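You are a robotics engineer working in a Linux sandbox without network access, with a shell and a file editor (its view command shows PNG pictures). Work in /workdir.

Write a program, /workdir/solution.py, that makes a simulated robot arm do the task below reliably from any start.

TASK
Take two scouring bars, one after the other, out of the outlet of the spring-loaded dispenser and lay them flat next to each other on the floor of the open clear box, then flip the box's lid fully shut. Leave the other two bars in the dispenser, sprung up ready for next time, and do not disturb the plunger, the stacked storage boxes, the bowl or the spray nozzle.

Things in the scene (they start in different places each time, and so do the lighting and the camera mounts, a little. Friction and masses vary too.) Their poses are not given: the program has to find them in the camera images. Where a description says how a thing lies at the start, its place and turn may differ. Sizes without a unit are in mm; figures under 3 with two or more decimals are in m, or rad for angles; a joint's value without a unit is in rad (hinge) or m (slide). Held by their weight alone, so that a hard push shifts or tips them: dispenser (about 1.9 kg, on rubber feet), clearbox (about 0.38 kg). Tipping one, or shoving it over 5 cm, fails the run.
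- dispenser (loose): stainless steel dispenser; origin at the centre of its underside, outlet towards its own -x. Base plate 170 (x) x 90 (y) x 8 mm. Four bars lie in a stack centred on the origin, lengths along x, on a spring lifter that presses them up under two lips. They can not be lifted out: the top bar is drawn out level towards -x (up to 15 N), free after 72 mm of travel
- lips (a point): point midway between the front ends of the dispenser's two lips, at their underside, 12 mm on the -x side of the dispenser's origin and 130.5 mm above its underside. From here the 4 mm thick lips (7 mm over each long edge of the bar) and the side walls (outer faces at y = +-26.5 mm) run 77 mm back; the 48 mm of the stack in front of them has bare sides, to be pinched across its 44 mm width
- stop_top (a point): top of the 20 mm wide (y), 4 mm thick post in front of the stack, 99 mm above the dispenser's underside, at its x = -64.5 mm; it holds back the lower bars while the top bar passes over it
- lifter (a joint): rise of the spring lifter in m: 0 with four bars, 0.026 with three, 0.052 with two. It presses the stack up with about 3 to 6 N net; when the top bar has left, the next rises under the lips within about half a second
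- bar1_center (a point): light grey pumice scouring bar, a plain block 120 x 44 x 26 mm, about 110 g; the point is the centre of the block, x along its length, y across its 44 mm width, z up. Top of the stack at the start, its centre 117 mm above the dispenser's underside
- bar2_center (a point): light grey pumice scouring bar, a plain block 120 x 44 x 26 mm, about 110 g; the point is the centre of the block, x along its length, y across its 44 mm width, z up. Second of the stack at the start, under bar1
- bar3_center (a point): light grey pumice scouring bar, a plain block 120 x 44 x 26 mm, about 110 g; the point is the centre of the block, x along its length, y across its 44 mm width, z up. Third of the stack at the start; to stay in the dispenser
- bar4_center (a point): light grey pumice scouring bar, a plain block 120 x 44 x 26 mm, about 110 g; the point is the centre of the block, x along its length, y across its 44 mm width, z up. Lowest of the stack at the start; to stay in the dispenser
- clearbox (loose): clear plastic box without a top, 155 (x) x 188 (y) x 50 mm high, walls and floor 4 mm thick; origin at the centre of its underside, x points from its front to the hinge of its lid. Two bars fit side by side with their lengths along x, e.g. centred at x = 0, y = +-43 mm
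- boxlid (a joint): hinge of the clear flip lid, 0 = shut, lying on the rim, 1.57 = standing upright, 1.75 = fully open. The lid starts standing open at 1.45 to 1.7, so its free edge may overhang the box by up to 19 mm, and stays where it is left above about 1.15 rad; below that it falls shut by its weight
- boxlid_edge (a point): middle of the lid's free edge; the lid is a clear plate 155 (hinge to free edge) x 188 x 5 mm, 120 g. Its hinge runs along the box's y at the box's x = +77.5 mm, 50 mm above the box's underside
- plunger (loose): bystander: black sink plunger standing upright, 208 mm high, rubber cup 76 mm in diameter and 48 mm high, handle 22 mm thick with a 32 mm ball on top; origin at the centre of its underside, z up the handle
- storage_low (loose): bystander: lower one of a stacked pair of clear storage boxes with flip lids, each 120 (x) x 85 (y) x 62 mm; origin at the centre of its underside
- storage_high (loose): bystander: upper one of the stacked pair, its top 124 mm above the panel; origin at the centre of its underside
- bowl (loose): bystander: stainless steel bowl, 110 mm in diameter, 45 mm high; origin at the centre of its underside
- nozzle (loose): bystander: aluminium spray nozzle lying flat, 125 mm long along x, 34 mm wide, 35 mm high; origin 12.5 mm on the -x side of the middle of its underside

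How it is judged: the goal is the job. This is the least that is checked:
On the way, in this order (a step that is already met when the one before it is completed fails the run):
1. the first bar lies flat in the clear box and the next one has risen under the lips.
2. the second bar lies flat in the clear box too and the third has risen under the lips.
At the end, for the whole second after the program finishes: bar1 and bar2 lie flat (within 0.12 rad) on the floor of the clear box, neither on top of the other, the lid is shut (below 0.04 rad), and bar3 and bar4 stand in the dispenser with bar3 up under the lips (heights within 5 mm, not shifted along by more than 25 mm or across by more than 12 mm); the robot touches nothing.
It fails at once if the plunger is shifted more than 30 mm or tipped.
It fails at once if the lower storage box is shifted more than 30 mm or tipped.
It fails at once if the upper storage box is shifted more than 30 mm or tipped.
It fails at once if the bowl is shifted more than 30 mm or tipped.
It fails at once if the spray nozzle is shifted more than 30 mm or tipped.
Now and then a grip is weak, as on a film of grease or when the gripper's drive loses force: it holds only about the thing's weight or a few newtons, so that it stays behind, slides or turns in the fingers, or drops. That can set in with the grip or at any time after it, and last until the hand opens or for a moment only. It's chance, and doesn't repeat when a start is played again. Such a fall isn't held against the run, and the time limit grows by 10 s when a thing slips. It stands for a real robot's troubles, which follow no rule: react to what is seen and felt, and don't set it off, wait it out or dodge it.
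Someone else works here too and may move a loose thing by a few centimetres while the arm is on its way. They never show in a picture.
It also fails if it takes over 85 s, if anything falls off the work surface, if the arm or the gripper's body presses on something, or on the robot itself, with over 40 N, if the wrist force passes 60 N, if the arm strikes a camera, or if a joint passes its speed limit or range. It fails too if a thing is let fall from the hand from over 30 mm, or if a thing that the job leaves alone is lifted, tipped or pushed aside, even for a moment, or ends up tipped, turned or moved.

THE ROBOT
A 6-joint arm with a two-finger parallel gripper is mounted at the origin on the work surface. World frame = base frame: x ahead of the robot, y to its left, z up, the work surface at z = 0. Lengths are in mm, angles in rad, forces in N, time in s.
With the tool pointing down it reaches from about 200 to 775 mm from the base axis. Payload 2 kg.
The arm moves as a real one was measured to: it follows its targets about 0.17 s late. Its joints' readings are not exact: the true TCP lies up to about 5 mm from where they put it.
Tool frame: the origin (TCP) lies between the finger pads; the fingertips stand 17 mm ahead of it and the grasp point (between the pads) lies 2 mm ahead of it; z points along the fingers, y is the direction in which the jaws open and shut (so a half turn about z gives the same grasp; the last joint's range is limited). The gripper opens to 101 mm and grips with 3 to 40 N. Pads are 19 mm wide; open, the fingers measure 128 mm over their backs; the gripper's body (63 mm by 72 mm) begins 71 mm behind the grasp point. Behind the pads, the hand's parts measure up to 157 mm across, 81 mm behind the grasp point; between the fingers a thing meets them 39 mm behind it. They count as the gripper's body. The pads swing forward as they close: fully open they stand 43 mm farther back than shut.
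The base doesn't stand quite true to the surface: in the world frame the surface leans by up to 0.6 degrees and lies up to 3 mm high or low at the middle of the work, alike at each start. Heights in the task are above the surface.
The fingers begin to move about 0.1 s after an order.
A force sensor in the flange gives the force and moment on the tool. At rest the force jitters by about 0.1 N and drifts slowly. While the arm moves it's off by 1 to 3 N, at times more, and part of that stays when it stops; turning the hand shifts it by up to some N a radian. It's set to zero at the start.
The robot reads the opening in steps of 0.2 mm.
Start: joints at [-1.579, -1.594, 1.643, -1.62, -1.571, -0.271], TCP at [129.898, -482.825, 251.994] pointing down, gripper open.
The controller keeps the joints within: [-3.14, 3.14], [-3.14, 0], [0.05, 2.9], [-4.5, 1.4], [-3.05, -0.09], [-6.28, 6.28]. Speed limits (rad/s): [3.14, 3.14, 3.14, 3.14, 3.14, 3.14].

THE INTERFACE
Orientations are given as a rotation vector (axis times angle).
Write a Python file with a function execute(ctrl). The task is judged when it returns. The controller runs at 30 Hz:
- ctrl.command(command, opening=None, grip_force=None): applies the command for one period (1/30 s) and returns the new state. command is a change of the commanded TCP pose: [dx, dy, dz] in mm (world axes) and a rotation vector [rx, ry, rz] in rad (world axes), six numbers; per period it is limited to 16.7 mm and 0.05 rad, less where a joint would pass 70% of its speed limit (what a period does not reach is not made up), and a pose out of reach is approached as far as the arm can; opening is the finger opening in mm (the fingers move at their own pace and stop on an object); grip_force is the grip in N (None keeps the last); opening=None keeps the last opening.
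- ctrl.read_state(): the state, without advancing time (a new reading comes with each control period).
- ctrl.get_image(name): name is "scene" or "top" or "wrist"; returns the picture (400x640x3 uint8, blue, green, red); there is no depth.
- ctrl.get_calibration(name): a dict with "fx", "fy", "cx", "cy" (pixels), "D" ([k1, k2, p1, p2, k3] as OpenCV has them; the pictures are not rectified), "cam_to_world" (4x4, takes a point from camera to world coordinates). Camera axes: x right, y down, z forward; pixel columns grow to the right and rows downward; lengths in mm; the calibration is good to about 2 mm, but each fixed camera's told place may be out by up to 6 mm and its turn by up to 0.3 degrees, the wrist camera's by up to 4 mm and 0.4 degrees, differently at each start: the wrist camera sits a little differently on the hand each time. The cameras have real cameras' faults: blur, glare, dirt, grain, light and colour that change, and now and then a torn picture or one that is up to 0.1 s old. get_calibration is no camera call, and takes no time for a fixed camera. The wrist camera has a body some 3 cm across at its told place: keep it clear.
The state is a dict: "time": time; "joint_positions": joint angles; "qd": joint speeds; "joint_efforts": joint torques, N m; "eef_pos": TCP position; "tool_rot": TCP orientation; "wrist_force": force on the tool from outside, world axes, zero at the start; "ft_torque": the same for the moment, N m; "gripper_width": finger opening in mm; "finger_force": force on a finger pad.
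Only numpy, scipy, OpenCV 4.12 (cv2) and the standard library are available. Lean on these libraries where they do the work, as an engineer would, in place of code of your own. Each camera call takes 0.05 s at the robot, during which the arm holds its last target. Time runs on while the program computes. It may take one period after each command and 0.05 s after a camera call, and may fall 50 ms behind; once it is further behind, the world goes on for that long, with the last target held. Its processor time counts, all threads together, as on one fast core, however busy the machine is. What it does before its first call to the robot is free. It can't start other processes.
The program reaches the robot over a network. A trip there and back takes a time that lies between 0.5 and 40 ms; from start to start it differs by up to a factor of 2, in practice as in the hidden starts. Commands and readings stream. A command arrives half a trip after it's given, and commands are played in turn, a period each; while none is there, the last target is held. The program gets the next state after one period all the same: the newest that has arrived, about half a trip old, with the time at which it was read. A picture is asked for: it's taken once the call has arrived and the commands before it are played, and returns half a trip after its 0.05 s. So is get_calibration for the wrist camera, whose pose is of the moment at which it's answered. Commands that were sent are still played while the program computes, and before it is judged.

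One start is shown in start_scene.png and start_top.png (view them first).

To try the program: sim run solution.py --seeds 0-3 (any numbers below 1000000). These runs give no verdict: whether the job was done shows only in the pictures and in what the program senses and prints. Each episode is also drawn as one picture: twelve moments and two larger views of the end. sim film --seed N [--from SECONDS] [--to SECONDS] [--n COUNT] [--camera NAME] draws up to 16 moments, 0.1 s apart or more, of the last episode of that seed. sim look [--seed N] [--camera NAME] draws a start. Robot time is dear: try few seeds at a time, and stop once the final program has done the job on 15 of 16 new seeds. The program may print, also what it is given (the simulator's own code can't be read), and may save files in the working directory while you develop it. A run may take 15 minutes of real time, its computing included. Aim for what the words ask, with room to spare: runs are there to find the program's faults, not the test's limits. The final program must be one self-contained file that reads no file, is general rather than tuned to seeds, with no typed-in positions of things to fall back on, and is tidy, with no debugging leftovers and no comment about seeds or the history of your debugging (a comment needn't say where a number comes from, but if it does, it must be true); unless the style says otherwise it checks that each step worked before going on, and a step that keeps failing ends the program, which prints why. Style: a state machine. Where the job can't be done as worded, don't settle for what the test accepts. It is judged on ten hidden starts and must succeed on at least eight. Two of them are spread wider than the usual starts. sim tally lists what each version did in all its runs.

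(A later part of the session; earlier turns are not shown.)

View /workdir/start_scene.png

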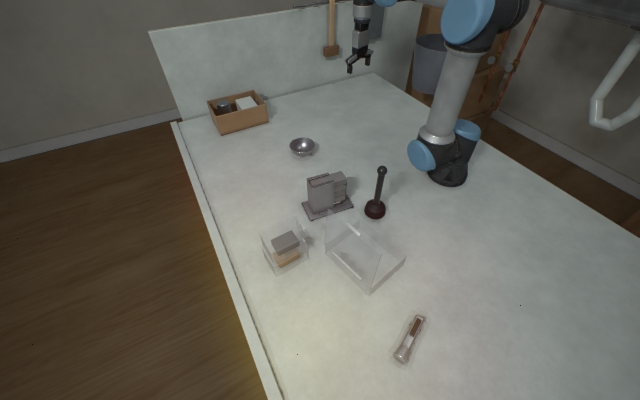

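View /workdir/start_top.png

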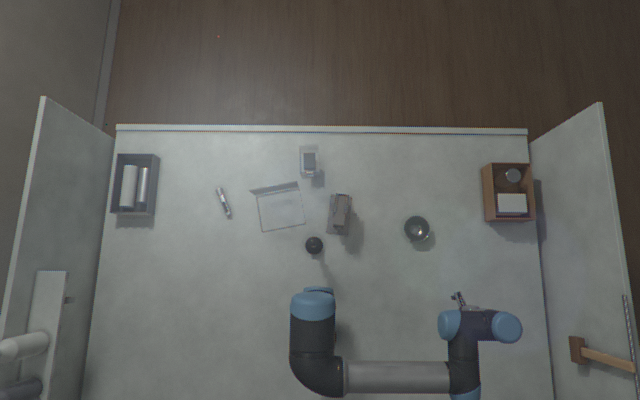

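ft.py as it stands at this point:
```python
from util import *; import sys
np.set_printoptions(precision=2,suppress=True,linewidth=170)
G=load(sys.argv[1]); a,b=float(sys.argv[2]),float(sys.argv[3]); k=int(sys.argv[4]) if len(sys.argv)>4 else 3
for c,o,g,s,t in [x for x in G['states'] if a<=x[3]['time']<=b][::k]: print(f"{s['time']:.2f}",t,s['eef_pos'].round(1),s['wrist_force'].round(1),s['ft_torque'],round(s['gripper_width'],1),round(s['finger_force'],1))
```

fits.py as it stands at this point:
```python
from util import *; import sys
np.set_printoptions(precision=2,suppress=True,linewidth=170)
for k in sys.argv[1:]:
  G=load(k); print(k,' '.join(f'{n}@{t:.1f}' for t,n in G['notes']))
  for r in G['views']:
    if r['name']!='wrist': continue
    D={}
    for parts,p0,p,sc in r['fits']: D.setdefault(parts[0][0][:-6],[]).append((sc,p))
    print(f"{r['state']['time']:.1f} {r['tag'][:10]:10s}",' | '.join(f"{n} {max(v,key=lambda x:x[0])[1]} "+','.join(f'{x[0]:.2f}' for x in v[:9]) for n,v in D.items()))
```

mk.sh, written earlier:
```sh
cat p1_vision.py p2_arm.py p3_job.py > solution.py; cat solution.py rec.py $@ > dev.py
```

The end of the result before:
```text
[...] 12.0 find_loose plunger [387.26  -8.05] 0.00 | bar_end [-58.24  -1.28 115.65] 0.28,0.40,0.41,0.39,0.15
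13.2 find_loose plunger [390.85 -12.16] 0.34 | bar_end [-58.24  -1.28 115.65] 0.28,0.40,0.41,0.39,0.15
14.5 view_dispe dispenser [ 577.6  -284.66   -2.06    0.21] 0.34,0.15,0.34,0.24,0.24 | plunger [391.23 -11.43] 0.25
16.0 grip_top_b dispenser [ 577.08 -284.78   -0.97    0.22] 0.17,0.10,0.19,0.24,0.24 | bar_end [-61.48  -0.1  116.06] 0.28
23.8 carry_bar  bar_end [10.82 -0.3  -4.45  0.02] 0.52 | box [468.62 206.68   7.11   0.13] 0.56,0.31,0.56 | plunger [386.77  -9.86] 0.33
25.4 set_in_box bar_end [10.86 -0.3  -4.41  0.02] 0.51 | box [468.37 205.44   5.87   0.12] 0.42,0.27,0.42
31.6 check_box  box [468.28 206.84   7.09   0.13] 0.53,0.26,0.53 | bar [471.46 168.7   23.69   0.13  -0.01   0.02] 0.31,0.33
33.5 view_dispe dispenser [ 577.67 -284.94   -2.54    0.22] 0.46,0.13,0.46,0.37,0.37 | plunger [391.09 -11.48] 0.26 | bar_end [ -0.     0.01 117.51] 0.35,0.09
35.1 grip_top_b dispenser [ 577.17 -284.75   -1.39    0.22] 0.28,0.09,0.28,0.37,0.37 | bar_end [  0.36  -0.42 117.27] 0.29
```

```bash
cd /workdir; python3 ft.py 243598 20.4 21.8 2; sh mk.sh; sim run dev.py --seeds 24-31 | grep -v drawn | tee out.txt
```

```text
20.41 pick_up_bar [260.  185.8  19.3] [-0.7 -2.3  1.6] [-0.86  0.07 -0.02] 48.4 0.7
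20.48 pick_up_bar [260.2 185.9  19.4] [-1.8  0.9  4.3] [-0.05  0.4  -0.01] 43.8 13.3
20.54 pick_up_bar [260.2 185.9  19.4] [-1.5  1.5  3.9] [-0.04  0.24 -0.  ] 43.6 13.6
20.61 pick_up_bar [260.4 186.   19.6] [-2.3  1.2  9.2] [-0.01  0.47 -0.  ] 43.0 36.0
20.68 pick_up_bar [260.4 186.   19.6] [-2.4  1.1  8.7] [-0.01  0.49  0.  ] 43.0 36.0
20.74 pick_up_bar [260.4 186.   19.6] [-2.2  1.3  9.1] [-0.02  0.49 -0.  ] 43.0 36.0
20.81 pick_up_bar [260.4 186.   19.6] [-2.5  0.8  9.3] [-0.01  0.48 -0.  ] 43.0 36.0
20.88 pick_up_bar [260.3 186.   19.5] [-0.7  1.9  0.8] [ 0.13 -0.09 -0.03] 43.6 15.1
20.94 pick_up_bar [260.  185.9  19.4] [-1.   1.7  0. ] [ 0.08 -0.05 -0.02] 43.8 7.8
21.01 pick_up_bar [259.8 185.8  20.3] [-1.1  1.8 -1.3] [ 0.08  0.   -0.02] 43.8 7.2
21.07 pick_up_bar [259.7 185.8  24.2] [-1.4  1.8 -1.7] [ 0.08  0.01 -0.02] 43.8 6.4
21.14 pick_up_bar [259.7 185.8  33. ] [-0.7  1.5 -1.3] [-0.03  0.01 -0.01] 43.6 6.6
21.21 pick_up_bar [260.2 185.9  46.6] [-0.3  2.  -0.4] [-0.01 -0.01 -0.02] 36.7 0.0
21.27 pick_up_bar [260.8 186.   63. ] [0.1 1.8 1.8] [ 0.02 -0.03 -0.02] 30.1 0.0
21.34 pick_up_bar [261.2 186.1  75.7] [-1.   1.4  1.6] [ 0.02 -0.02 -0.03] 30.0 0.0
21.41 pick_up_bar [260.9 186.   82.4] [-0.4  1.7  1. ] [ 0.02  0.02 -0.03] 30.0 0.0
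21.48 pick_up_bar [260.5 186.   85.6] [-0.6  1.6 -0.3] [ 0.02  0.02 -0.02] 30.0 0.0
21.54 pick_up_bar [260.2 185.9  87.1] [-0.7  2.  -0.3] [ 0.02  0.01 -0.01] 30.0 0.0
21.61 pick_up_bar [260.1 185.9  87.7] [-1.   2.1  0.1] [ 0.01  0.01 -0.03] 30.0 0.0
21.68 pick_up_bar [260.  185.9  88. ] [-1.2  1.9 -0.2] [ 0.04  0.   -0.03] 30.0 0.0
21.74 pick_up_bar [260.  185.9  88.2] [-1.1  1.8 -0.4] [ 0.03 -0.01 -0.01] 30.0 0.0
seed 24: ran (51.78 s, 1.19 s of it while the program computed)
  peaks (forces smoothed over 0.04 s; joint_speed as a share of its limit): {'wrist_N': 11.74, 'joint_speed': 0.5}; upsets: ['clearbox was moved 35 mm at 13.5 s']
  printed:
    Done: two bars lie in the box, the lid is shut and the next bar is up.
    LOG d/run/258591_22010.pkl
seed 25: ran (54.02 s, 1.3 s of it while the program computed)
  peaks (forces smoothed over 0.04 s; joint_speed as a share of its limit): {'wrist_N': 5.06, 'joint_speed': 0.55}
  printed:
    Done: two bars lie in the box, the lid is shut and the next bar is up.
    LOG d/run/244181_22020.pkl
seed 26: ran (50.67 s, 1.3 s of it while the program computed)
  peaks (forces smoothed over 0.04 s; joint_speed as a share of its limit): {'wrist_N': 7.53, 'joint_speed': 0.53}
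  printed:
    Done: two bars lie in the box, the lid is shut and the next bar is up.
    LOG d/run/273161_22013.pkl
seed 27: ran (50.43 s, 1.31 s of it while the program computed)
  peaks (forces smoothed over 0.04 s; joint_speed as a share of its limit): {'wrist_N': 8.2, 'joint_speed': 0.49}; upsets: ['clearbox was moved 32 mm at 13.0 s']
  printed:
      option 2 gap 1.4 draw_bar
      option 2 gap 1.6 draw_bar
    Done: two bars lie in the box, the lid is shut and the next bar is up.
    LOG d/run/247559_22010.pkl
seed 28: ran (54.51 s, 1.26 s of it while the program computed)
  peaks (forces smoothed over 0.04 s; joint_speed as a share of its limit): {'wrist_N': 4.72, 'joint_speed': 0.56}
  printed:
    Done: two bars lie in the box, the lid is shut and the next bar is up.
    LOG d/run/268338_22225.pkl
seed 29: ran (53.87 s, 1.11 s of it while the program computed)
  peaks (forces smoothed over 0.04 s; joint_speed as a share of its limit): {'wrist_N': 6.19, 'joint_speed': 0.56}
  printed:
    Done: two bars lie in the box, the lid is shut and the next bar is up.
    LOG d/run/272490_22229.pkl
seed 30: ran (50.68 s, 1.13 s of it while the program computed)
  peaks (forces smoothed over 0.04 s; joint_speed as a share of its limit): {'wrist_N': 8.74, 'joint_speed': 0.53}
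  printed:
    Done: two bars lie in the box, the lid is shut and the next bar is up.
    LOG d/run/250072_22212.pkl
seed 31: stopped at 16.45 s: the force at the wrist passed 60 N (16.45 s, 0.68 s of it while the program computed)
  peaks (forces smoothed over 0.04 s; joint_speed as a share of its limit): {'wrist_N': 60.56, 'joint_speed': 0.49}; upsets: ['clearbox was moved 18 mm at 14.1 s']
  printed:
    Traceback (most recent call last):
      File "/workdir/dev.py", line 1329, in execute
        try: _execute(_Ctrl(ctrl))
             ~~~~~~~~^^^^^^^^^^^^^
      File "/workdir/dev.py", line 1272, in execute
        Job(ctrl).run()
        ~~~~~~~~~~~~~^^
      File "/workdir/dev.py", line 682, in run
        state = state()
      File "/workdir/dev.py", line 1303, in g
        return f(self,*a,**k)
      File "/workdir/dev.py", line 806, in set_in_box
        self.carry(low, speed=80, limit=7)
        ~~~~~~~~~~^^^^^^^^^^^^^^^^^^^^^^^^
      File "/workdir/dev.py", line 1223, in carry
        arm.move(*poses, stop=dropped, **how)
        ~~~~~~~~^^^^^^^^^^^^^^^^^^^^^^^^^^^^^
      File "/workdir/dev.py", line 561, in move
        self.back_off(3 * self.force / np.linalg.norm(self.force))
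        ~~~~~~~~~~~~~^^^^^^^^^^^^^^^^^^^^^^^^^^^^^^^^^^^^^^^^^^^^^
      File "/workdir/dev.py", line 542, in back_off
        self.step(way / ticks)
        ~~~~~~~~~^^^^^^^^^^^^^
      File "/workdir/dev.py", line 500, in step
        self.state = self.ctrl.command([*shift, *turn], opening, grip)
                     ~~~~~~~~~~~~~~~~~^^^^^^^^^^^^^^^^^^^^^^^^^^^^^^^^
      File "/workdir/dev.py", line 1282, in command
        opening,grip_force=_fault(s,opening,grip_force); st=s.c.command(cmd,opening,grip_force); _LOG['states'].append((list(cmd),opening,grip_force,st,_TAG[0])); return st
                                                            ~~~~~~~~~~~^^^^^^^^^^^^^^^^^^^^^^^^
    Over: ended
    
    LOG d/run/248362_22104.pkl
8 run
```

```bash
cd /workdir; python3 fits.py 248362; python3 ft.py 248362 14 16.6 1; cat p3_job.py
```

```bash
cd /workdir; cat p2_arm.py
```

```bash
cd /workdir; cat p1_vision.py
```

```text
248362 survey@0.0 view_dispenser@0.0 grip_top_bar@3.6 draw_bar@7.7 carry_bar@11.1 set_in_box@13.3
3.6 view_dispe dispenser [ 538.59 -263.77    2.37   -0.02] 0.37,0.16,0.36,0.27,0.26 | plunger [420.77 -21.18] 0.00 | bar_end [ -0.22  -0.78 117.54] 0.33,0.17
5.2 grip_top_b dispenser [ 538.75 -263.94    2.79   -0.02] 0.24,0.09,0.23,0.27,0.26 | bar_end [  0.22  -0.16 118.42] 0.25
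13.3 carry_bar  bar_end [29.67  0.06 -6.47 -0.05] 0.34 | box [596.9  201.23   7.83  -0.2 ] 0.44,0.17,0.38 | plunger [417.71 -13.82] 0.22
15.0 set_in_box bar_end [30.37 -0.1  -5.57  0.05] 0.36 | box [591.01 191.6    7.39  -0.2 ] 0.29,0.30,0.23
14.03 set_in_box [506.1 182.  243.7] [-1.1 -1.9 -0.7] [ 0.03  0.06 -0.05] 42.5 47.6
14.06 set_in_box [506.2 182.  234.4] [-1.3 -1.6 -0.4] [ 0.03  0.06 -0.05] 42.5 47.6
14.09 set_in_box [506.5 182.  225. ] [-0.8 -2.1 -1.2] [ 0.02  0.08 -0.05] 42.5 47.6
14.12 set_in_box [507.  181.9 215.6] [-1.  -2.  -1.3] [ 0.03  0.11 -0.05] 42.5 47.6
14.16 set_in_box [507.9 181.8 206.2] [-1.3 -2.3 -0.8] [ 0.04  0.13 -0.05] 42.5 47.6
14.19 set_in_box [509.2 181.5 196.9] [-1.6 -2.4 -1.5] [ 0.03  0.13 -0.03] 42.5 47.6
14.22 set_in_box [511.1 181.2 187.6] [-1.8 -2.7 -1.8] [ 0.03  0.12 -0.04] 42.5 47.6
14.26 set_in_box [513.3 180.7 178.3] [-1.2 -3.6 -1. ] [ 0.03  0.1  -0.04] 42.5 47.6
14.29 set_in_box [515.7 180.2 169.2] [-0.8 -2.7 -0.8] [ 0.03  0.06 -0.04] 42.5 47.6
14.32 set_in_box [518.2 179.7 160.6] [-0.4 -3.  -1.5] [ 0.02  0.04 -0.05] 42.5 47.6
14.36 set_in_box [520.6 179.1 152.6] [-0.8 -3.1 -1.8] [ 0.01 -0.   -0.04] 42.5 47.6
14.39 set_in_box [522.7 178.6 145.6] [-0.3 -2.6 -2.4] [ 0.01 -0.03 -0.05] 42.5 47.6
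14.43 set_in_box [524.5 178.2 139.8] [-0.3 -2.5 -2.8] [ 0.   -0.02 -0.04] 42.5 47.6
14.46 set_in_box [525.9 177.8 135.3] [-1.1 -2.4 -2.7] [-0.   -0.02 -0.05] 42.5 47.6
14.49 set_in_box [526.9 177.6 131.9] [-1.1 -2.8 -2.2] [-0.   -0.01 -0.05] 42.5 47.6
14.53 set_in_box [527.7 177.4 129.6] [-0.8 -2.3 -1.7] [-0.   -0.   -0.04] 42.5 47.6
14.56 set_in_box [528.4 177.3 128.1] [-0.6 -2.4 -1.7] [ 0.01  0.01 -0.06] 42.5 47.6
14.59 set_in_box [528.7 177.2 126.9] [-0.7 -2.3 -1.4] [ 0.    0.02 -0.04] 42.5 47.6
14.62 set_in_box [529.  177.2 126.2] [-0.3 -2.  -1.3] [ 0.01  0.02 -0.04] 42.5 47.6
14.66 set_in_box [529.2 177.1 125.7] [-0.6 -2.2 -1.2] [ 0.01  0.02 -0.03] 42.5 47.6
14.69 set_in_box [529.4 177.1 125.3] [-0.5 -2.1 -1.2] [ 0.02  0.04 -0.04] 42.5 47.6
14.72 set_in_box [529.5 177.1 125.1] [-0.6 -2.2 -1.2] [ 0.03  0.03 -0.04] 42.5 47.6
14.76 set_in_box [529.5 177.1 125. ] [-0.3 -2.3 -1.2] [ 0.02  0.05 -0.04] 42.5 47.6
14.79 set_in_box [529.6 177.1 124.9] [-0.8 -2.2 -0.9] [ 0.01  0.04 -0.04] 42.5 47.6
14.82 set_in_box [529.6 177.1 124.8] [-0.1 -2.1 -1.1] [ 0.02  0.05 -0.03] 42.5 47.6
15.12 set_in_box [529.7 177.1 124.7] [-0.2 -2.6 -1.1] [ 0.01  0.05 -0.04] 42.5 47.6
15.16 set_in_box [529.7 177.1 124.7] [-0.5 -2.4 -1.2] [ 0.03  0.07 -0.04] 42.5 47.6
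15.19 set_in_box [529.9 177.  124.4] [-1.1 -2.1 -0.7] [ 0.06  0.11 -0.05] 42.5 47.6
15.22 set_in_box [530.5 176.7 123.7] [-1.7 -2.2 -0.4] [ 0.08  0.13 -0.05] 42.5 47.6
15.26 set_in_box [531.5 176.1 122.2] [-1.4 -2.2 -0. ] [ 0.07  0.12 -0.04] 42.5 47.6
15.29 set_in_box [532.8 175.3 120.1] [-0.7 -2.3  0.2] [ 0.06  0.09 -0.05] 42.5 47.6
15.32 set_in_box [534.4 174.2 117.5] [-1.1 -2.2  0.5] [ 0.03  0.09 -0.04] 42.5 47.6
15.36 set_in_box [536.2 173.  114.5] [-1.1 -2.2 -0.6] [ 0.04  0.09 -0.05] 42.5 47.6
15.39 set_in_box [538.2 171.7 111.2] [-0.7 -2.8 -1.4] [ 0.03  0.07 -0.04] 42.5 47.6
15.43 set_in_box [540.3 170.3 107.7] [-0.5 -2.3 -1.2] [ 0.02  0.07 -0.04] 42.5 47.6
15.46 set_in_box [542.5 168.8 104.1] [-0.7 -2.4 -1.1] [ 0.04  0.05 -0.04] 42.5 47.6
15.49 set_in_box [544.6 167.4 100.4] [ 0.2 -2.8 -1.2] [ 0.01  0.03 -0.05] 42.5 47.6
15.53 set_in_box [546.7 166.   96.9] [-0.5 -2.5 -2.2] [-0.02 -0.01 -0.06] 42.5 47.6
15.56 set_in_box [548.4 164.8  93.9] [-0.1 -2.1 -2. ] [-0.04 -0.03 -0.05] 42.5 47.6
15.59 set_in_box [549.7 163.8  91.5] [-0.3 -3.  -1.8] [-0.04 -0.02 -0.05] 42.5 47.6
15.62 set_in_box [550.6 163.1  89.8] [-0.6 -2.6 -1.8] [-0.03  0.   -0.05] 42.5 47.6
15.66 set_in_box [551.4 162.6  88.7] [-1.2 -2.6 -1.7] [-0.02  0.01 -0.04] 42.5 47.6
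15.69 set_in_box [551.9 162.3  87.9] [-0.8 -2.6 -1.4] [-0.    0.02 -0.05] 42.5 47.6
15.72 set_in_box [552.2 162.1  87.3] [-0.5 -2.6 -1.5] [ 0.01  0.03 -0.05] 42.5 47.6
15.76 set_in_box [552.5 162.   87. ] [-0.8 -2.9 -1. ] [ 0.01  0.03 -0.05] 42.5 47.6
15.79 set_in_box [552.7 161.9  86.7] [-1.  -2.7 -1. ] [ 0.01  0.03 -0.04] 42.5 47.6
15.82 set_in_box [552.8 161.8  86.6] [-0.8 -2.7 -1.5] [ 0.02  0.05 -0.05] 42.5 47.6
15.86 set_in_box [552.9 161.8  86.5] [-0.7 -2.7 -1.5] [ 0.01  0.04 -0.05] 42.5 47.6
15.89 set_in_box [552.9 161.7  86.4] [-0.6 -2.7 -1.3] [ 0.    0.06 -0.05] 42.5 47.6
15.93 set_in_box [553.  161.7  86.3] [-0.8 -3.2 -1.5] [ 0.01  0.05 -0.05] 42.5 47.6
15.96 set_in_box [553.  161.7  86.3] [-0.9 -2.9 -1.1] [ 0.01  0.05 -0.04] 42.5 47.6
15.99 set_in_box [553.  161.7  86.1] [-0.7 -2.8 -0.8] [ 0.02  0.04 -0.04] 42.5 47.6
16.02 set_in_box [553.1 161.7  85.6] [-0.6 -2.6 -0.5] [ 0.01  0.04 -0.05] 42.5 47.6
16.06 set_in_box [553.2 161.7  84.6] [-0.8 -2.2 -0.6] [ 0.01  0.04 -0.06] 42.5 47.6
16.09 set_in_box [553.2 161.7  83.1] [-0.6 -2.7 -0.7] [ 0.03  0.06 -0.05] 42.5 47.6
16.12 set_in_box [553.2 161.7  81.3] [-0.5 -2.6 -0.9] [ 0.01  0.04 -0.03] 42.5 47.6
16.16 set_in_box [553.2 161.7  79.2] [-0.5 -2.4 -1. ] [ 0.01  0.04 -0.06] 42.5 47.6
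16.19 set_in_box [553.1 161.7  76.9] [-0.6 -2.3 -0.9] [ 0.02  0.04 -0.04] 42.5 47.6
16.23 set_in_box [553.1 161.7  74.6] [-0.2 -2.5 -1. ] [ 0.01  0.04 -0.05] 42.5 47.6
16.26 set_in_box [553.1 161.7  72.1] [-0.4 -2.4 -0.7] [ 0.02  0.05 -0.04] 42.5 47.6
16.29 set_in_box [553.1 161.7  69.6] [-0.5 -2.5 -1. ] [ 0.    0.05 -0.05] 42.5 47.6
16.32 set_in_box [553.1 161.7  67. ] [-0.9 -2.4 -1.3] [ 0.01  0.04 -0.04] 42.5 47.6
16.36 set_in_box [553.1 161.7  64.4] [-0.5 -2.1 -1. ] [ 0.    0.05 -0.05] 42.5 47.6
16.39 set_in_box [553.1 161.6  61.9] [-11.2  -1.9  45.5] [-1.45  3.96 -0.42] 42.5 75.2
16.43 set_in_box [554.2 161.4  61. ] [-17.2  -3.5  70.4] [-2.71  5.89 -0.57] 42.7 82.2


# ------------------------------------------------------------------ the job

WORK_AREA = ((250, -500), (790, 500))
FACING_THE_ROBOT = np.arange(-0.8, 0.81, 0.05)
TRAVEL_HEIGHT = 270
CARRY_HEIGHT = 315
GRIP_FORCE = 40
PIVOT_FORCE = 6
GRIP_OPENING = 30
RELEASE_OPENING = 54
GRIP_ABOVE_CENTRE = 4
GRIP_FROM_CENTRE = 31
PAD_HALF_WIDTH = 9.5
LEAST_RADIUS = 240
DOUBT = {"plunger": 7, "dispenser": 0, "box": 0, "clutter": -10}   # the clutter's points are spread too wide
MAX_SETBACKS = 4


def lying(pose):
    """A bar's (heading, pitch, roll), described so that it points downhill and rolls the least."""
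    length, width = pose[:3, 0] * (-1 if pose[2, 0] > 0 else 1), pose[:3, 1]
    pitch, roll = np.arcsin(-length[2]), np.arcsin(abs(width[2]))
    if roll > 0.8 or pitch < 0.5:
        return np.arctan2(length[1], length[0]), pitch, roll
    ahead = np.cross(width, (0, 0, 1))
    ahead *= np.sign(ahead @ length) or 1
    return np.arctan2(ahead[1], ahead[0]), pitch, roll


def wrapped(angle):
    return (angle + np.pi) % (2 * np.pi) - np.pi


def raised(pose, height):
    pose = pose.copy()
    pose[2, 3] = max(pose[2, 3], height)
    return pose


def fits_in_box(held):
    """Whether a bar held like this can be set down level with the hand clear of the lid."""
    return abs(held[3]) < 0.6 and held[0] > -8


def downhill(held):
    """Which end of a held bar touches down first: 1 for the far one, -1 for the near one."""
    return 1 if held[3] > -0.1 else -1


class Job:
    """A state machine: each state is a method that does one step, checks it and returns the next state.

    survey > view_dispenser > grip_top_bar > draw_bar > carry_bar > set_in_box > check_box,
    twice over, and then view_dispenser > shut_lid > check_lid.
    A bar that has turned in the fingers goes by lay_on_table, a dropped one by find_loose_bar,
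    on to pick_up_bar (or topple_bar) and back to carry_bar.
    """

    def __init__(self, ctrl):
        self.arm = Arm(ctrl)
        self.dispenser = None   # x, y, z, yaw
        self.box = None         # x, y, z, yaw
        self.plunger = None     # x, y
        self.clutter = None     # points on whatever else stands about
        self.overview = None    # the top camera's view at the start
        self.side_view = None   # the latest view of the dispenser from one side
        self.drawn = 0.0        # how far the top bar sticks out of the dispenser
        self.held = None        # the bar in the fingers, see held_pose
        self.shifted = False    # whether it has moved in them since it was gripped
        self.loose = None       # pose of a bar that is neither in the dispenser nor stowed
        self.mistaken = []      # places where a second look showed no bar
        self.stowed = []        # poses of the finished bars in the box's frame

    def run(self):
        state, setbacks = self.survey, Counter()
        while state:
            try:
                state = state()
            except Setback as setback:
                name = state.__name__
                setbacks[name] += 1
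                print(f"{self.arm.state['time']:.1f} s, {name}: {setback}")
                if setbacks[name] >= MAX_SETBACKS:
                    print(f"Stopped: {name} keeps failing.")
                    return
                state = setback.state or self.regroup
        print("Done: two bars lie in the box, the lid is shut and the next bar is up.")

    # -------------------------------------------------------------- states

    def survey(self):
        views = [self.arm.look("top", 3), self.arm.look("scene", 3)]
        self.overview = views[0]
        self.arm.correct_mount()
        self.dispenser = self.locate_roughly("dispenser", views, DISPENSER_PLAN, DISPENSER)
        self.box = self.locate_roughly("box", views, BOX_PLAN, BOX + LID)
        self.plunger, score = find_plunger(views, *WORK_AREA)
        if score < 0.15:
            raise Setback("the plunger is not to be seen", self.survey)
        points = find_clutter(views, *WORK_AREA)
        known = [distance(block((-100, 100), (-60, 60), (0, 200)), local(upright(self.dispenser), points)) < 10,
                 distance(block((-80, 100), (-94, 94), (0, 200)), local(upright(self.box), points)) < 20,
                 np.linalg.norm(points[:, :2] - self.plunger, axis=1) < 65]
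        self.clutter = points[~np.any(known, axis=0)]
        return self.view_dispenser

    def regroup(self):
        """After a bump or a bad view: rise clear of everything and take up the job again."""
        self.arm.move(raised(self.arm.target, CARRY_HEIGHT), speed=200, limit=2.5 * BUMP)
        self.arm.tare = np.array(self.arm.state["wrist_force"])
        if self.held is not None:
            return self.carry_bar
        return self.view_dispenser if self.loose is None else self.find_loose_bar

    def view_dispenser(self):
        """Locate the dispenser from one side, where it shows that a bar is up under the lips."""
        side = np.sign(local(upright(self.dispenser), self.arm.target[:3, 3])[1]) or 1
        self.travel(upright(self.dispenser) @ frame((-40, 100 * side, TRAVEL_HEIGHT)), opening=FULLY_OPEN)
        view = self.side_view = self.arm.look()
        self.dispenser = self.locate("dispenser", view, DISPENSER_PLAN, DISPENSER, self.dispenser)
        self.track_plunger(view)
        if not self.drawn:
            up, sunk = (self.fit_top_bar([view], 0, TOP_BAR_HEIGHT - drop)[1] for drop in (0, 26))
            if up < sunk - 0.08:
                raise Setback("no bar has risen under the lips")
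        return self.grip_top_bar if len(self.stowed) < 2 else self.shut_lid

    def grip_top_bar(self):
        arm = self.arm
        over = upright(self.dispenser) @ frame((-GRIP_FROM_CENTRE, 0, 165))
        arm.move(*self.by_way_of_above(over, 225), speed=250, opening=FULLY_OPEN)
        view, before = arm.look(), self.dispenser
        self.dispenser = self.locate("dispenser", view, DISPENSER_PLAN, DISPENSER, before)
        if np.linalg.norm((self.dispenser - before) * (1, 1, 0, 100)) > 9:
            raise Setback("the dispenser has been moved", self.view_dispenser)
        self.dispenser = best_fit([view, self.side_view], DISPENSER, [before, self.dispenser], (3, 3, 3, 0.02))[0]
        shift, score = self.fit_top_bar([view], self.drawn, TOP_BAR_HEIGHT)
        if self.drawn and score > 0.15:
            self.drawn = -shift[0]
        ahead = max(GRIP_FROM_CENTRE - self.drawn, 10)
        grasp = upright(self.dispenser) @ frame((-self.drawn - ahead, 0, TOP_BAR_HEIGHT + GRIP_ABOVE_CENTRE))
        arm.move(grasp @ frame((0, 0, 27)), opening=64, speed=100)
        arm.zero_force()
        arm.move(grasp, speed=70, limit=7)
        arm.zero_force()
        arm.fingers(GRIP_OPENING, 8)
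        self.centre_between_fingers()
        self.squeeze(np.array([ahead, 0, -GRIP_ABOVE_CENTRE, 0.0]))
        return self.draw_bar

    def draw_bar(self):
        """Draw the bar out level, so far that it must be free if the fingers still have it at all."""
        arm = self.arm
        start = arm.target.copy()
        overlap = 60 - self.held[0] + PAD_HALF_WIDTH
        ends = [start @ frame((self.drawn - FREE_TRAVEL - extra, 0, 0)) for extra in (overlap + 2, 25, 14)]
        obstacles = self.obstacles("dispenser", "clutter")
        end = self.clearest(ends, lambda pose: self.clearance(obstacles, [pose], 44, self.held))
        length, ticks = -local(start, end[:3, 3])[0], 0
        while (left := length + local(start, arm.target[:3, 3])[0]) > 0.1:
            ticks += 1
            force = arm.force @ start[:3, :3]
            if not self.holding():
                self.leave_bar(start, overlap + 5, "the bar slid out of the fingers")
            if np.linalg.norm(force) > 17:
                self.leave_bar(start, 0, "the bar jammed")
            if arm.state["finger_force"] < GRIP_FORCE / 2 and self.drawn + length - left < FREE_TRAVEL - 12:
                self.leave_bar(start, 3, "the grip went weak")
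            give = 0.015 * (force - np.clip(force, (0, -1.5, -2), (0, 1.5, 8)))
            arm.step(start[:3, :3] @ (-min(0.4 * ticks, 2.4, left), give[1], give[2]))
        arm.settle()
        if not self.holding():
            self.leave_bar(start, overlap + 5, "the bar slid out of the fingers")
        self.drawn = 0.0
        self.carry(arm.target @ frame((-4, 0, 45)), raised(arm.target @ frame((-4, 0, 0)), CARRY_HEIGHT), speed=300)
        return self.carry_bar

    def carry_bar(self):
        """Take the bar round the plunger to a point over the front of the box."""
        if not fits_in_box(self.held):
            return self.lay_on_table
        self.travel_with_bar(self.plan_set_down()[0])
        view = self.arm.look()
        self.watch_held_bar(view)
        self.box = self.locate("box", view, BOX_PLAN, BOX, self.box)
        self.track_plunger(view)
        return self.set_in_box if fits_in_box(self.held) else self.lay_on_table
< truncated lines 260-461 >
...self.dispenser) @ frame(place))]
        return fit(views, model, (-drawn, 0, height), (4, 1, 1))

    def watch_held_bar(self, view):
        """Update how the bar lies in the fingers, and take it out of the view."""
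        hand = self.arm.pose

        def pose_of(params):
            return hand @ held_pose(params)

        params, score = fit([view], [(bar_end_edges, pose_of)], self.held, (1.5, 0.5, 1, 0.02))
        end = [(-60, 0, -13), (-60, 0, 13)]
        offset = view.project(apply(pose_of(params), end)) - view.project(apply(pose_of(self.held), end))
        if score < 0.25 or np.abs(offset).max() > 9:
            self.held, self.shifted = self.search_held_bar(view, pose_of), True
        view.hide(apply(pose_of(self.held), corners(BAR)))

    def search_held_bar(self, view, pose_of):
        """The wrist camera sees a turned bar nearly end on, so the scene camera helps to tell its pitch."""
        scene = self.arm.look("scene")
        found = []
        for pitch in np.arange(-0.6, 1.8, 0.3):
            trials = scatter((self.held[0] - 12, 0, -12, pitch), (58, 0, 3, pitch + 0.3), 300)
            params, score = search_bar([view], pose_of, [trials], (3, 0.5, 2, 0.05))
            side = fit([scene], [(bar_edges, lambda shift: frame(shift) @ pose_of(params))], (0, 0, 0), (4, 4, 4), 8)
            found.append((score + side[1], params))
        return max(found, key=lambda item: item[0])[1]

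    def fit_loose_bar(self, views, x, y, yaw):
        """Try a bar flat, on its narrow side, leaning and upright near a place."""
        z = self.surface((x, y))
        ranges = [((-8, -8, 13, -0.1, 0, 0), (8, 8, 17, 0.1, 0, 0)),
                  ((-15, -15, 22, -0.1, 0, 1.57), (15, 15, 26, 0.1, 0, 1.57)),
                  ((-30, -30, 15, -0.25, -0.6, -0.3), (30, 30, 55, 0.25, 0.6, 0.3)),
                  ((-50, -50, 60, -1.57, 1.57, 0), (50, 50, 62, 1.57, 1.57, 0))]
        groups = [scatter(low, high, count) + (x, y, z, yaw, 0, 0)
                  for (low, high), count in zip(ranges, (200, 400, 2000, 1000))]
        return search_bar(views, free_pose, groups, (4, 4, 3, 0.04, 0.04, 0.05))

    def view_loose_bar(self):
        """Take a second look at the loose bar, from straight above it."""
        heading = self.headings(lying(self.loose)[0])[0]
        self.travel(frame((*self.loose[:2, 3], TRAVEL_HEIGHT), heading), opening=FULLY_OPEN)
        view = self.arm.look()
        guess = np.array([*self.loose[:3, 3], *Rotation.from_matrix(self.loose[:3, :3]).as_euler("ZYX")])
        reach = np.array([45, 45, 0, 0.3, 0, 0])
        groups = [guess[None], scatter(guess - reach, guess + reach, 2500)]
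        params, score = search_bar([view], free_pose, groups, (3, 3, 1, 0.03, 0.02, 0.02))
        if score < 0.22 or bar_shade([view], free_pose(params)) > 0.92:
            self.mistaken.append(self.loose[:3, 3].copy())
            raise Setback("the loose bar is not where it was", self.find_loose_bar)
        self.loose = free_pose(params)
        self.loose[2, 3] += max(self.surface(params) - 2 - apply(self.loose, corners(BAR))[:, 2].min(), 0)

    def is_new(self, overview, pose):
        """Whether something has turned up at a pose since the start, other than a finished bar."""
        point = pose[:3, 3]
        in_box = local(upright(self.box), point)
        known = (any(distance(BAR, local(bar, in_box)) < 0 for bar in self.stowed)
                 or distance(DISPENSER_SOLIDS[1], local(upright(self.dispenser), point)) < 0
                 or np.linalg.norm(point[:2] - self.plunger) < 30 or np.linalg.norm(point[:2]) < 200)
        return not known and change_at(self.overview, overview, pose) > 0.045

    def confirm_in_box(self, view, expected):
        """Find a bar flat on the box's floor near where it is expected, and count it as done."""
        self.loose = expected
        guess = np.array([*expected[:2, 3], self.box[2] + BOX_FLOOR + 13, lying(expected)[0], 0, 0])
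        reach = np.array([12, 12, 0, 0.15, 0, 0])
        params, score = search_bar([view], free_pose, [guess[None], scatter(guess - reach, guess + reach, 600)],
                                   (3, 3, 1, 0.03, 0.01, 0.01))
        if score < 0.2 or not self.stow(free_pose(params)):
            raise Setback("a bar does not lie where it was put", self.find_loose_bar)

    def stow(self, pose):
        """Count a bar as done if it lies flat and lengthwise on the box's floor, with room for the next."""
        bar = np.linalg.inv(upright(self.box)) @ pose
        heading, pitch, roll = lying(bar)
        x, y, z = bar[:3, 3]
        done = (max(pitch, roll) < 0.1 and z < BOX_FLOOR + 21 and abs(x) < 20 and abs(y) < 72
                and abs(np.sin(heading)) < 0.25 and (abs(y) > 20 or bool(self.stowed)))
        if done:
            self.stowed.append(bar)
            self.loose = None
        return done

    def surface(self, place):
        """Height of the surface at a place, from the heights of the box and the dispenser."""
        things = np.array([self.box, self.dispenser])
        return np.average(things[:, 2], weights=1 / (np.linalg.norm(things[:, :2] - place[:2], axis=1) + 1))

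    # -------------------------------------------------------------- planning

    def obstacles(self, *ignored):
        """Points on everything that the hand must keep clear of, by name."""
        def on(pose, solids):
            return apply(pose, np.vstack([filled(solid, 12) for solid in solids]))

        box = upright(self.box)
        points = {"plunger": on(frame((*self.plunger, 0)), PLUNGER_SOLIDS),
                  "dispenser": on(upright(self.dispenser), DISPENSER_SOLIDS),
                  "box": np.vstack([on(box, BOX_WALLS), on(lid_pose([*self.box, 1.45]), LID_SOLIDS),
                                    *(on(box @ bar, [BAR]) for bar in self.stowed)]),
                  "clutter": self.clutter}
        return {name: points[name] for name in points if name not in ignored}

    @staticmethod
    def clearance(obstacles, poses, opening, held=None):
        """The least gap between the hand, with its bar, and the obstacles or the arm's own base."""
        gaps = [np.linalg.norm(apply(pose, (0, 0, z))[:2]) - LEAST_RADIUS for pose in poses for z in (0, 330)]
        for name, points in obstacles.items():
            points = points[np.linalg.norm(points[:, :2] - poses[0][:2, 3], axis=1) < 380]
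            for pose in poses if len(points) else ():
                near = local(pose, points)
                gaps += [distance(solid, near).min() - DOUBT[name] for solid in hand_solids(opening)]
                if held is not None:
                    gaps.append(distance(BAR, local(held_pose(held), near)).min() - DOUBT[name])
        return min(gaps)

    @staticmethod
    def clearest(options, gap_of, enough=7.0):
        """The first option that leaves enough room, or else the one that leaves the most."""
        gaps = []
        for option in options:
            gaps.append(gap_of(option))
            if gaps[-1] >= enough:
                return option
        if max(gaps) < -2:
            raise Setback("there is no room for the hand")
        return options[int(np.argmax(gaps))]

    def headings(self, heading):
        """The two ways of facing along a line, the handier first, as far as the last joint allows."""
        both = sorted((wrapped(heading), wrapped(heading + np.pi)), key=abs)
        return [turn for turn in both if abs(turn) < 2.3]

    def plan_set_down(self):
        """Hand poses that take the bar down in front of the lid, in under it, and to just over the floor."""
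        box = upright(self.box)
        side = -np.sign(self.stowed[0][1, 3]) if self.stowed else np.sign(local(box, (*self.plunger, 0))[1]) or 1
        far, bottom = self.held[0] + 60, apply(held_pose(self.held), corners(BAR))[:, 2].min()
        hover = BOX_FLOOR + (20 if self.shifted else 8)
        plans = []
        for y, turn, entry in itertools.product((37, 43, 30, 24), (0, 0.1, -0.1), (5, 28)):
            place = box @ frame((0, side * y, 0), turn)
            stations = ((entry, CARRY_HEIGHT + bottom), (entry, 165), (30, 100), (60, 62), (60, hover))
            plans.append([place @ frame((x - far, 0, z - bottom)) for x, z in stations])
        obstacles = self.obstacles("clutter")
        return self.clearest(plans, lambda plan: self.clearance(obstacles, plan[1:], RELEASE_OPENING, self.held))

    def plan_bare_spot(self):
        """A pose on the surface, near the hand, with room to lay a bar down and to pick it up again."""
        hand = self.arm.target
        spots = [frame((radius * np.cos(azimuth), radius * np.sin(azimuth), 0), azimuth + turn)
                 for radius in range(340, 660, 35) for azimuth in np.arange(-0.9, 0.91, 0.1)
                 for turn in (0, 1.3, -1.3) if abs(azimuth + turn) < 1.7]
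        spots.sort(key=lambda spot: np.linalg.norm(spot[:2, 3] - hand[:2, 3]) - 150 * (spot[:3, 0] @ hand[:3, 0]))
        points = np.vstack([points[::3] for points in self.obstacles().values()])
        space = block((-165, 100), (-60, 60), (0, 300))
        return self.clearest(spots, lambda spot: distance(space, local(spot, points)).min() - 15)

    def plan_pick_up(self):
        """A grip across the loose bar: the hand's pose, how the bar will be held, and the opening."""
        heading, pitch, _ = lying(self.loose)
        plans = []
        for tilt, (opening, above), ahead, turn in itertools.product(
                (0, -0.4, 0.4), ((64, GRIP_ABOVE_CENTRE), (54, 10)),
                (0, 20, 33, 45, -20, -45) if pitch < 0.5 else (42, 30), self.headings(heading)):
            way = 1 if np.cos(turn - heading) > 0 else -1
            held = np.array([ahead * (way if pitch >= 0.5 else 1), 0, -above, pitch * way - tilt])
            hand = frame(self.loose[:3, 3], turn, tilt)
            plans.append((hand @ frame(-held_pose(held)[:3, 3]), held, opening))
        obstacles = self.obstacles()
        return self.clearest(plans, lambda plan: self.clearance(
            obstacles, [frame((0, 0, z)) @ plan[0] for z in (0, 55, 110)], plan[2]), enough=4)

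    def plan_topple(self):
        """Hand poses that pinch the loose bar, roll it over a bottom edge and draw back, and where it falls."""
        plans = []
        for along, turn, side in itertools.product((0, -30, 30), self.headings(lying(self.loose)[0]), SIDES):
            edge = frame(self.loose[:3, 3], turn) @ frame((0, 13 * side, -21))
            pinch = frame((along, -13 * side, 30 + tip_reach(26)))
            roll = [edge @ frame(roll=-side * angle) @ pinch for angle in np.linspace(0, 0.8, 5)]
            poses = [roll[0] @ frame((0, 0, 30)), *roll, roll[-1] @ frame((0, 0, 40))]
            plans.append((poses, edge @ frame((0, 22 * side, 13))))
        obstacles = self.obstacles()
        points = np.vstack(list(obstacles.values()))
        return self.clearest(plans, lambda plan: min(self.clearance(obstacles, plan[0], 40),
                                                     distance(BAR, local(plan[1], points[points[:, 2] > 15])).min()))

    # -------------------------------------------------------------- moving

    def by_way_of_above(self, pose, height):
        """Poses that end with a straight descent from a height, if the hand is still above it."""
        return [raised(pose, height), pose] if self.arm.target[2, 3] > height else [pose]

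    def travel(self, pose, opening=None):
        """Move the empty hand to a high pose, over everything."""
        self.arm.move(raised(self.arm.target, TRAVEL_HEIGHT), pose, opening=opening, speed=450)
        self.arm.zero_force()

    def travel_with_bar(self, pose):
        """Carry the bar to a high pose, passing beside the plunger rather than over it."""
        start = raised(self.arm.target, CARRY_HEIGHT)
        bar = held_pose(self.held)[:3, 3]

        tall = np.vstack([self.clutter[self.clutter[:, 2] > 60, :2], self.dispenser[:2]])

        def gap(route):
            track = np.vstack([np.linspace(apply(a, bar), apply(b, bar), 12) for a, b in zip(route, route[1:])])[:, :2]
            to_plunger = np.linalg.norm(track - self.plunger, axis=1).min()
            to_others = np.linalg.norm(track[:, None] - tall, axis=2).min()
            return 2 * min(to_plunger, 95) + min(to_others, 100)

        routes = [[start, pose]]
        if (start[1, 3] - self.plunger[1]) * (pose[1, 3] - self.plunger[1]) < 0:
            for x in self.plunger[0] - bar[0] + np.array([-115, 115]):
                routes.append([start, frame((np.clip(x, LEAST_RADIUS, 580), self.plunger[1], CARRY_HEIGHT)), pose])
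        self.carry(*max(routes, key=gap), speed=380)

    def holding(self):
        return self.arm.width > 38

    def carry(self, *poses, **how):
        """Move with the bar in the fingers, and notice if it drops."""
        arm, track = self.arm, []

        def dropped():
            track.append(arm.pose)
            return not self.holding()

        arm.move(*poses, stop=dropped, **how)
        if not self.holding():
            self.loose, self.held = track[-1] @ held_pose(self.held), None
            raise Setback("the bar dropped", self.regroup)

    def centre_between_fingers(self):
        """Give way sideways until neither finger pushes the dispenser."""
        across = self.arm.target[:3, 1]
        for _ in range(RATE):
            push = self.arm.force @ across
            if abs(push) < 1.5:
                break
            self.arm.step(0.03 * push * across)

    def squeeze(self, held):
        """Grip firmly, and check by the opening that a bar is held across its width."""
        self.arm.step(grip=GRIP_FORCE)
        self.arm.wait(0.25)
        if not 39 < self.arm.width < 47:
            width = self.arm.width
            self.arm.fingers(max(64, width + 8))
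            raise Setback(f"the fingers stopped at {width:.0f} mm, not on a bar")
        self.held, self.shifted = held, False

    def leave_bar(self, start, slid, reason):
        """Break off a draw, and note where that leaves the bar."""
        arm = self.arm
        self.drawn = max(self.drawn - local(start, arm.pose[:3, 3])[0] - slid, 0.0)
        held, self.held = self.held, None
        arm.back_off((0, 0, 0))
        arm.fingers(64)
        arm.zero_force()
        arm.move(raised(arm.target, 165), speed=200)
        if self.drawn < FREE_TRAVEL - 8:
            raise Setback(reason, self.grip_top_bar)
        self.loose = arm.pose @ held_pose(held)
        raise Setback(reason, self.find_loose_bar)

    def touch_down(self, surface, speed):
        if not self.arm.touch_down(self.arm.pose[2, 3] - surface - 8, speed) and self.holding():
            raise Setback("the bar found nothing to stand on")

    def let_go(self, resting):
        self.loose, self.held = resting, None
        self.arm.fingers(RELEASE_OPENING, 20)
        self.arm.zero_force()


def execute(ctrl):
    Job(ctrl).run()
```

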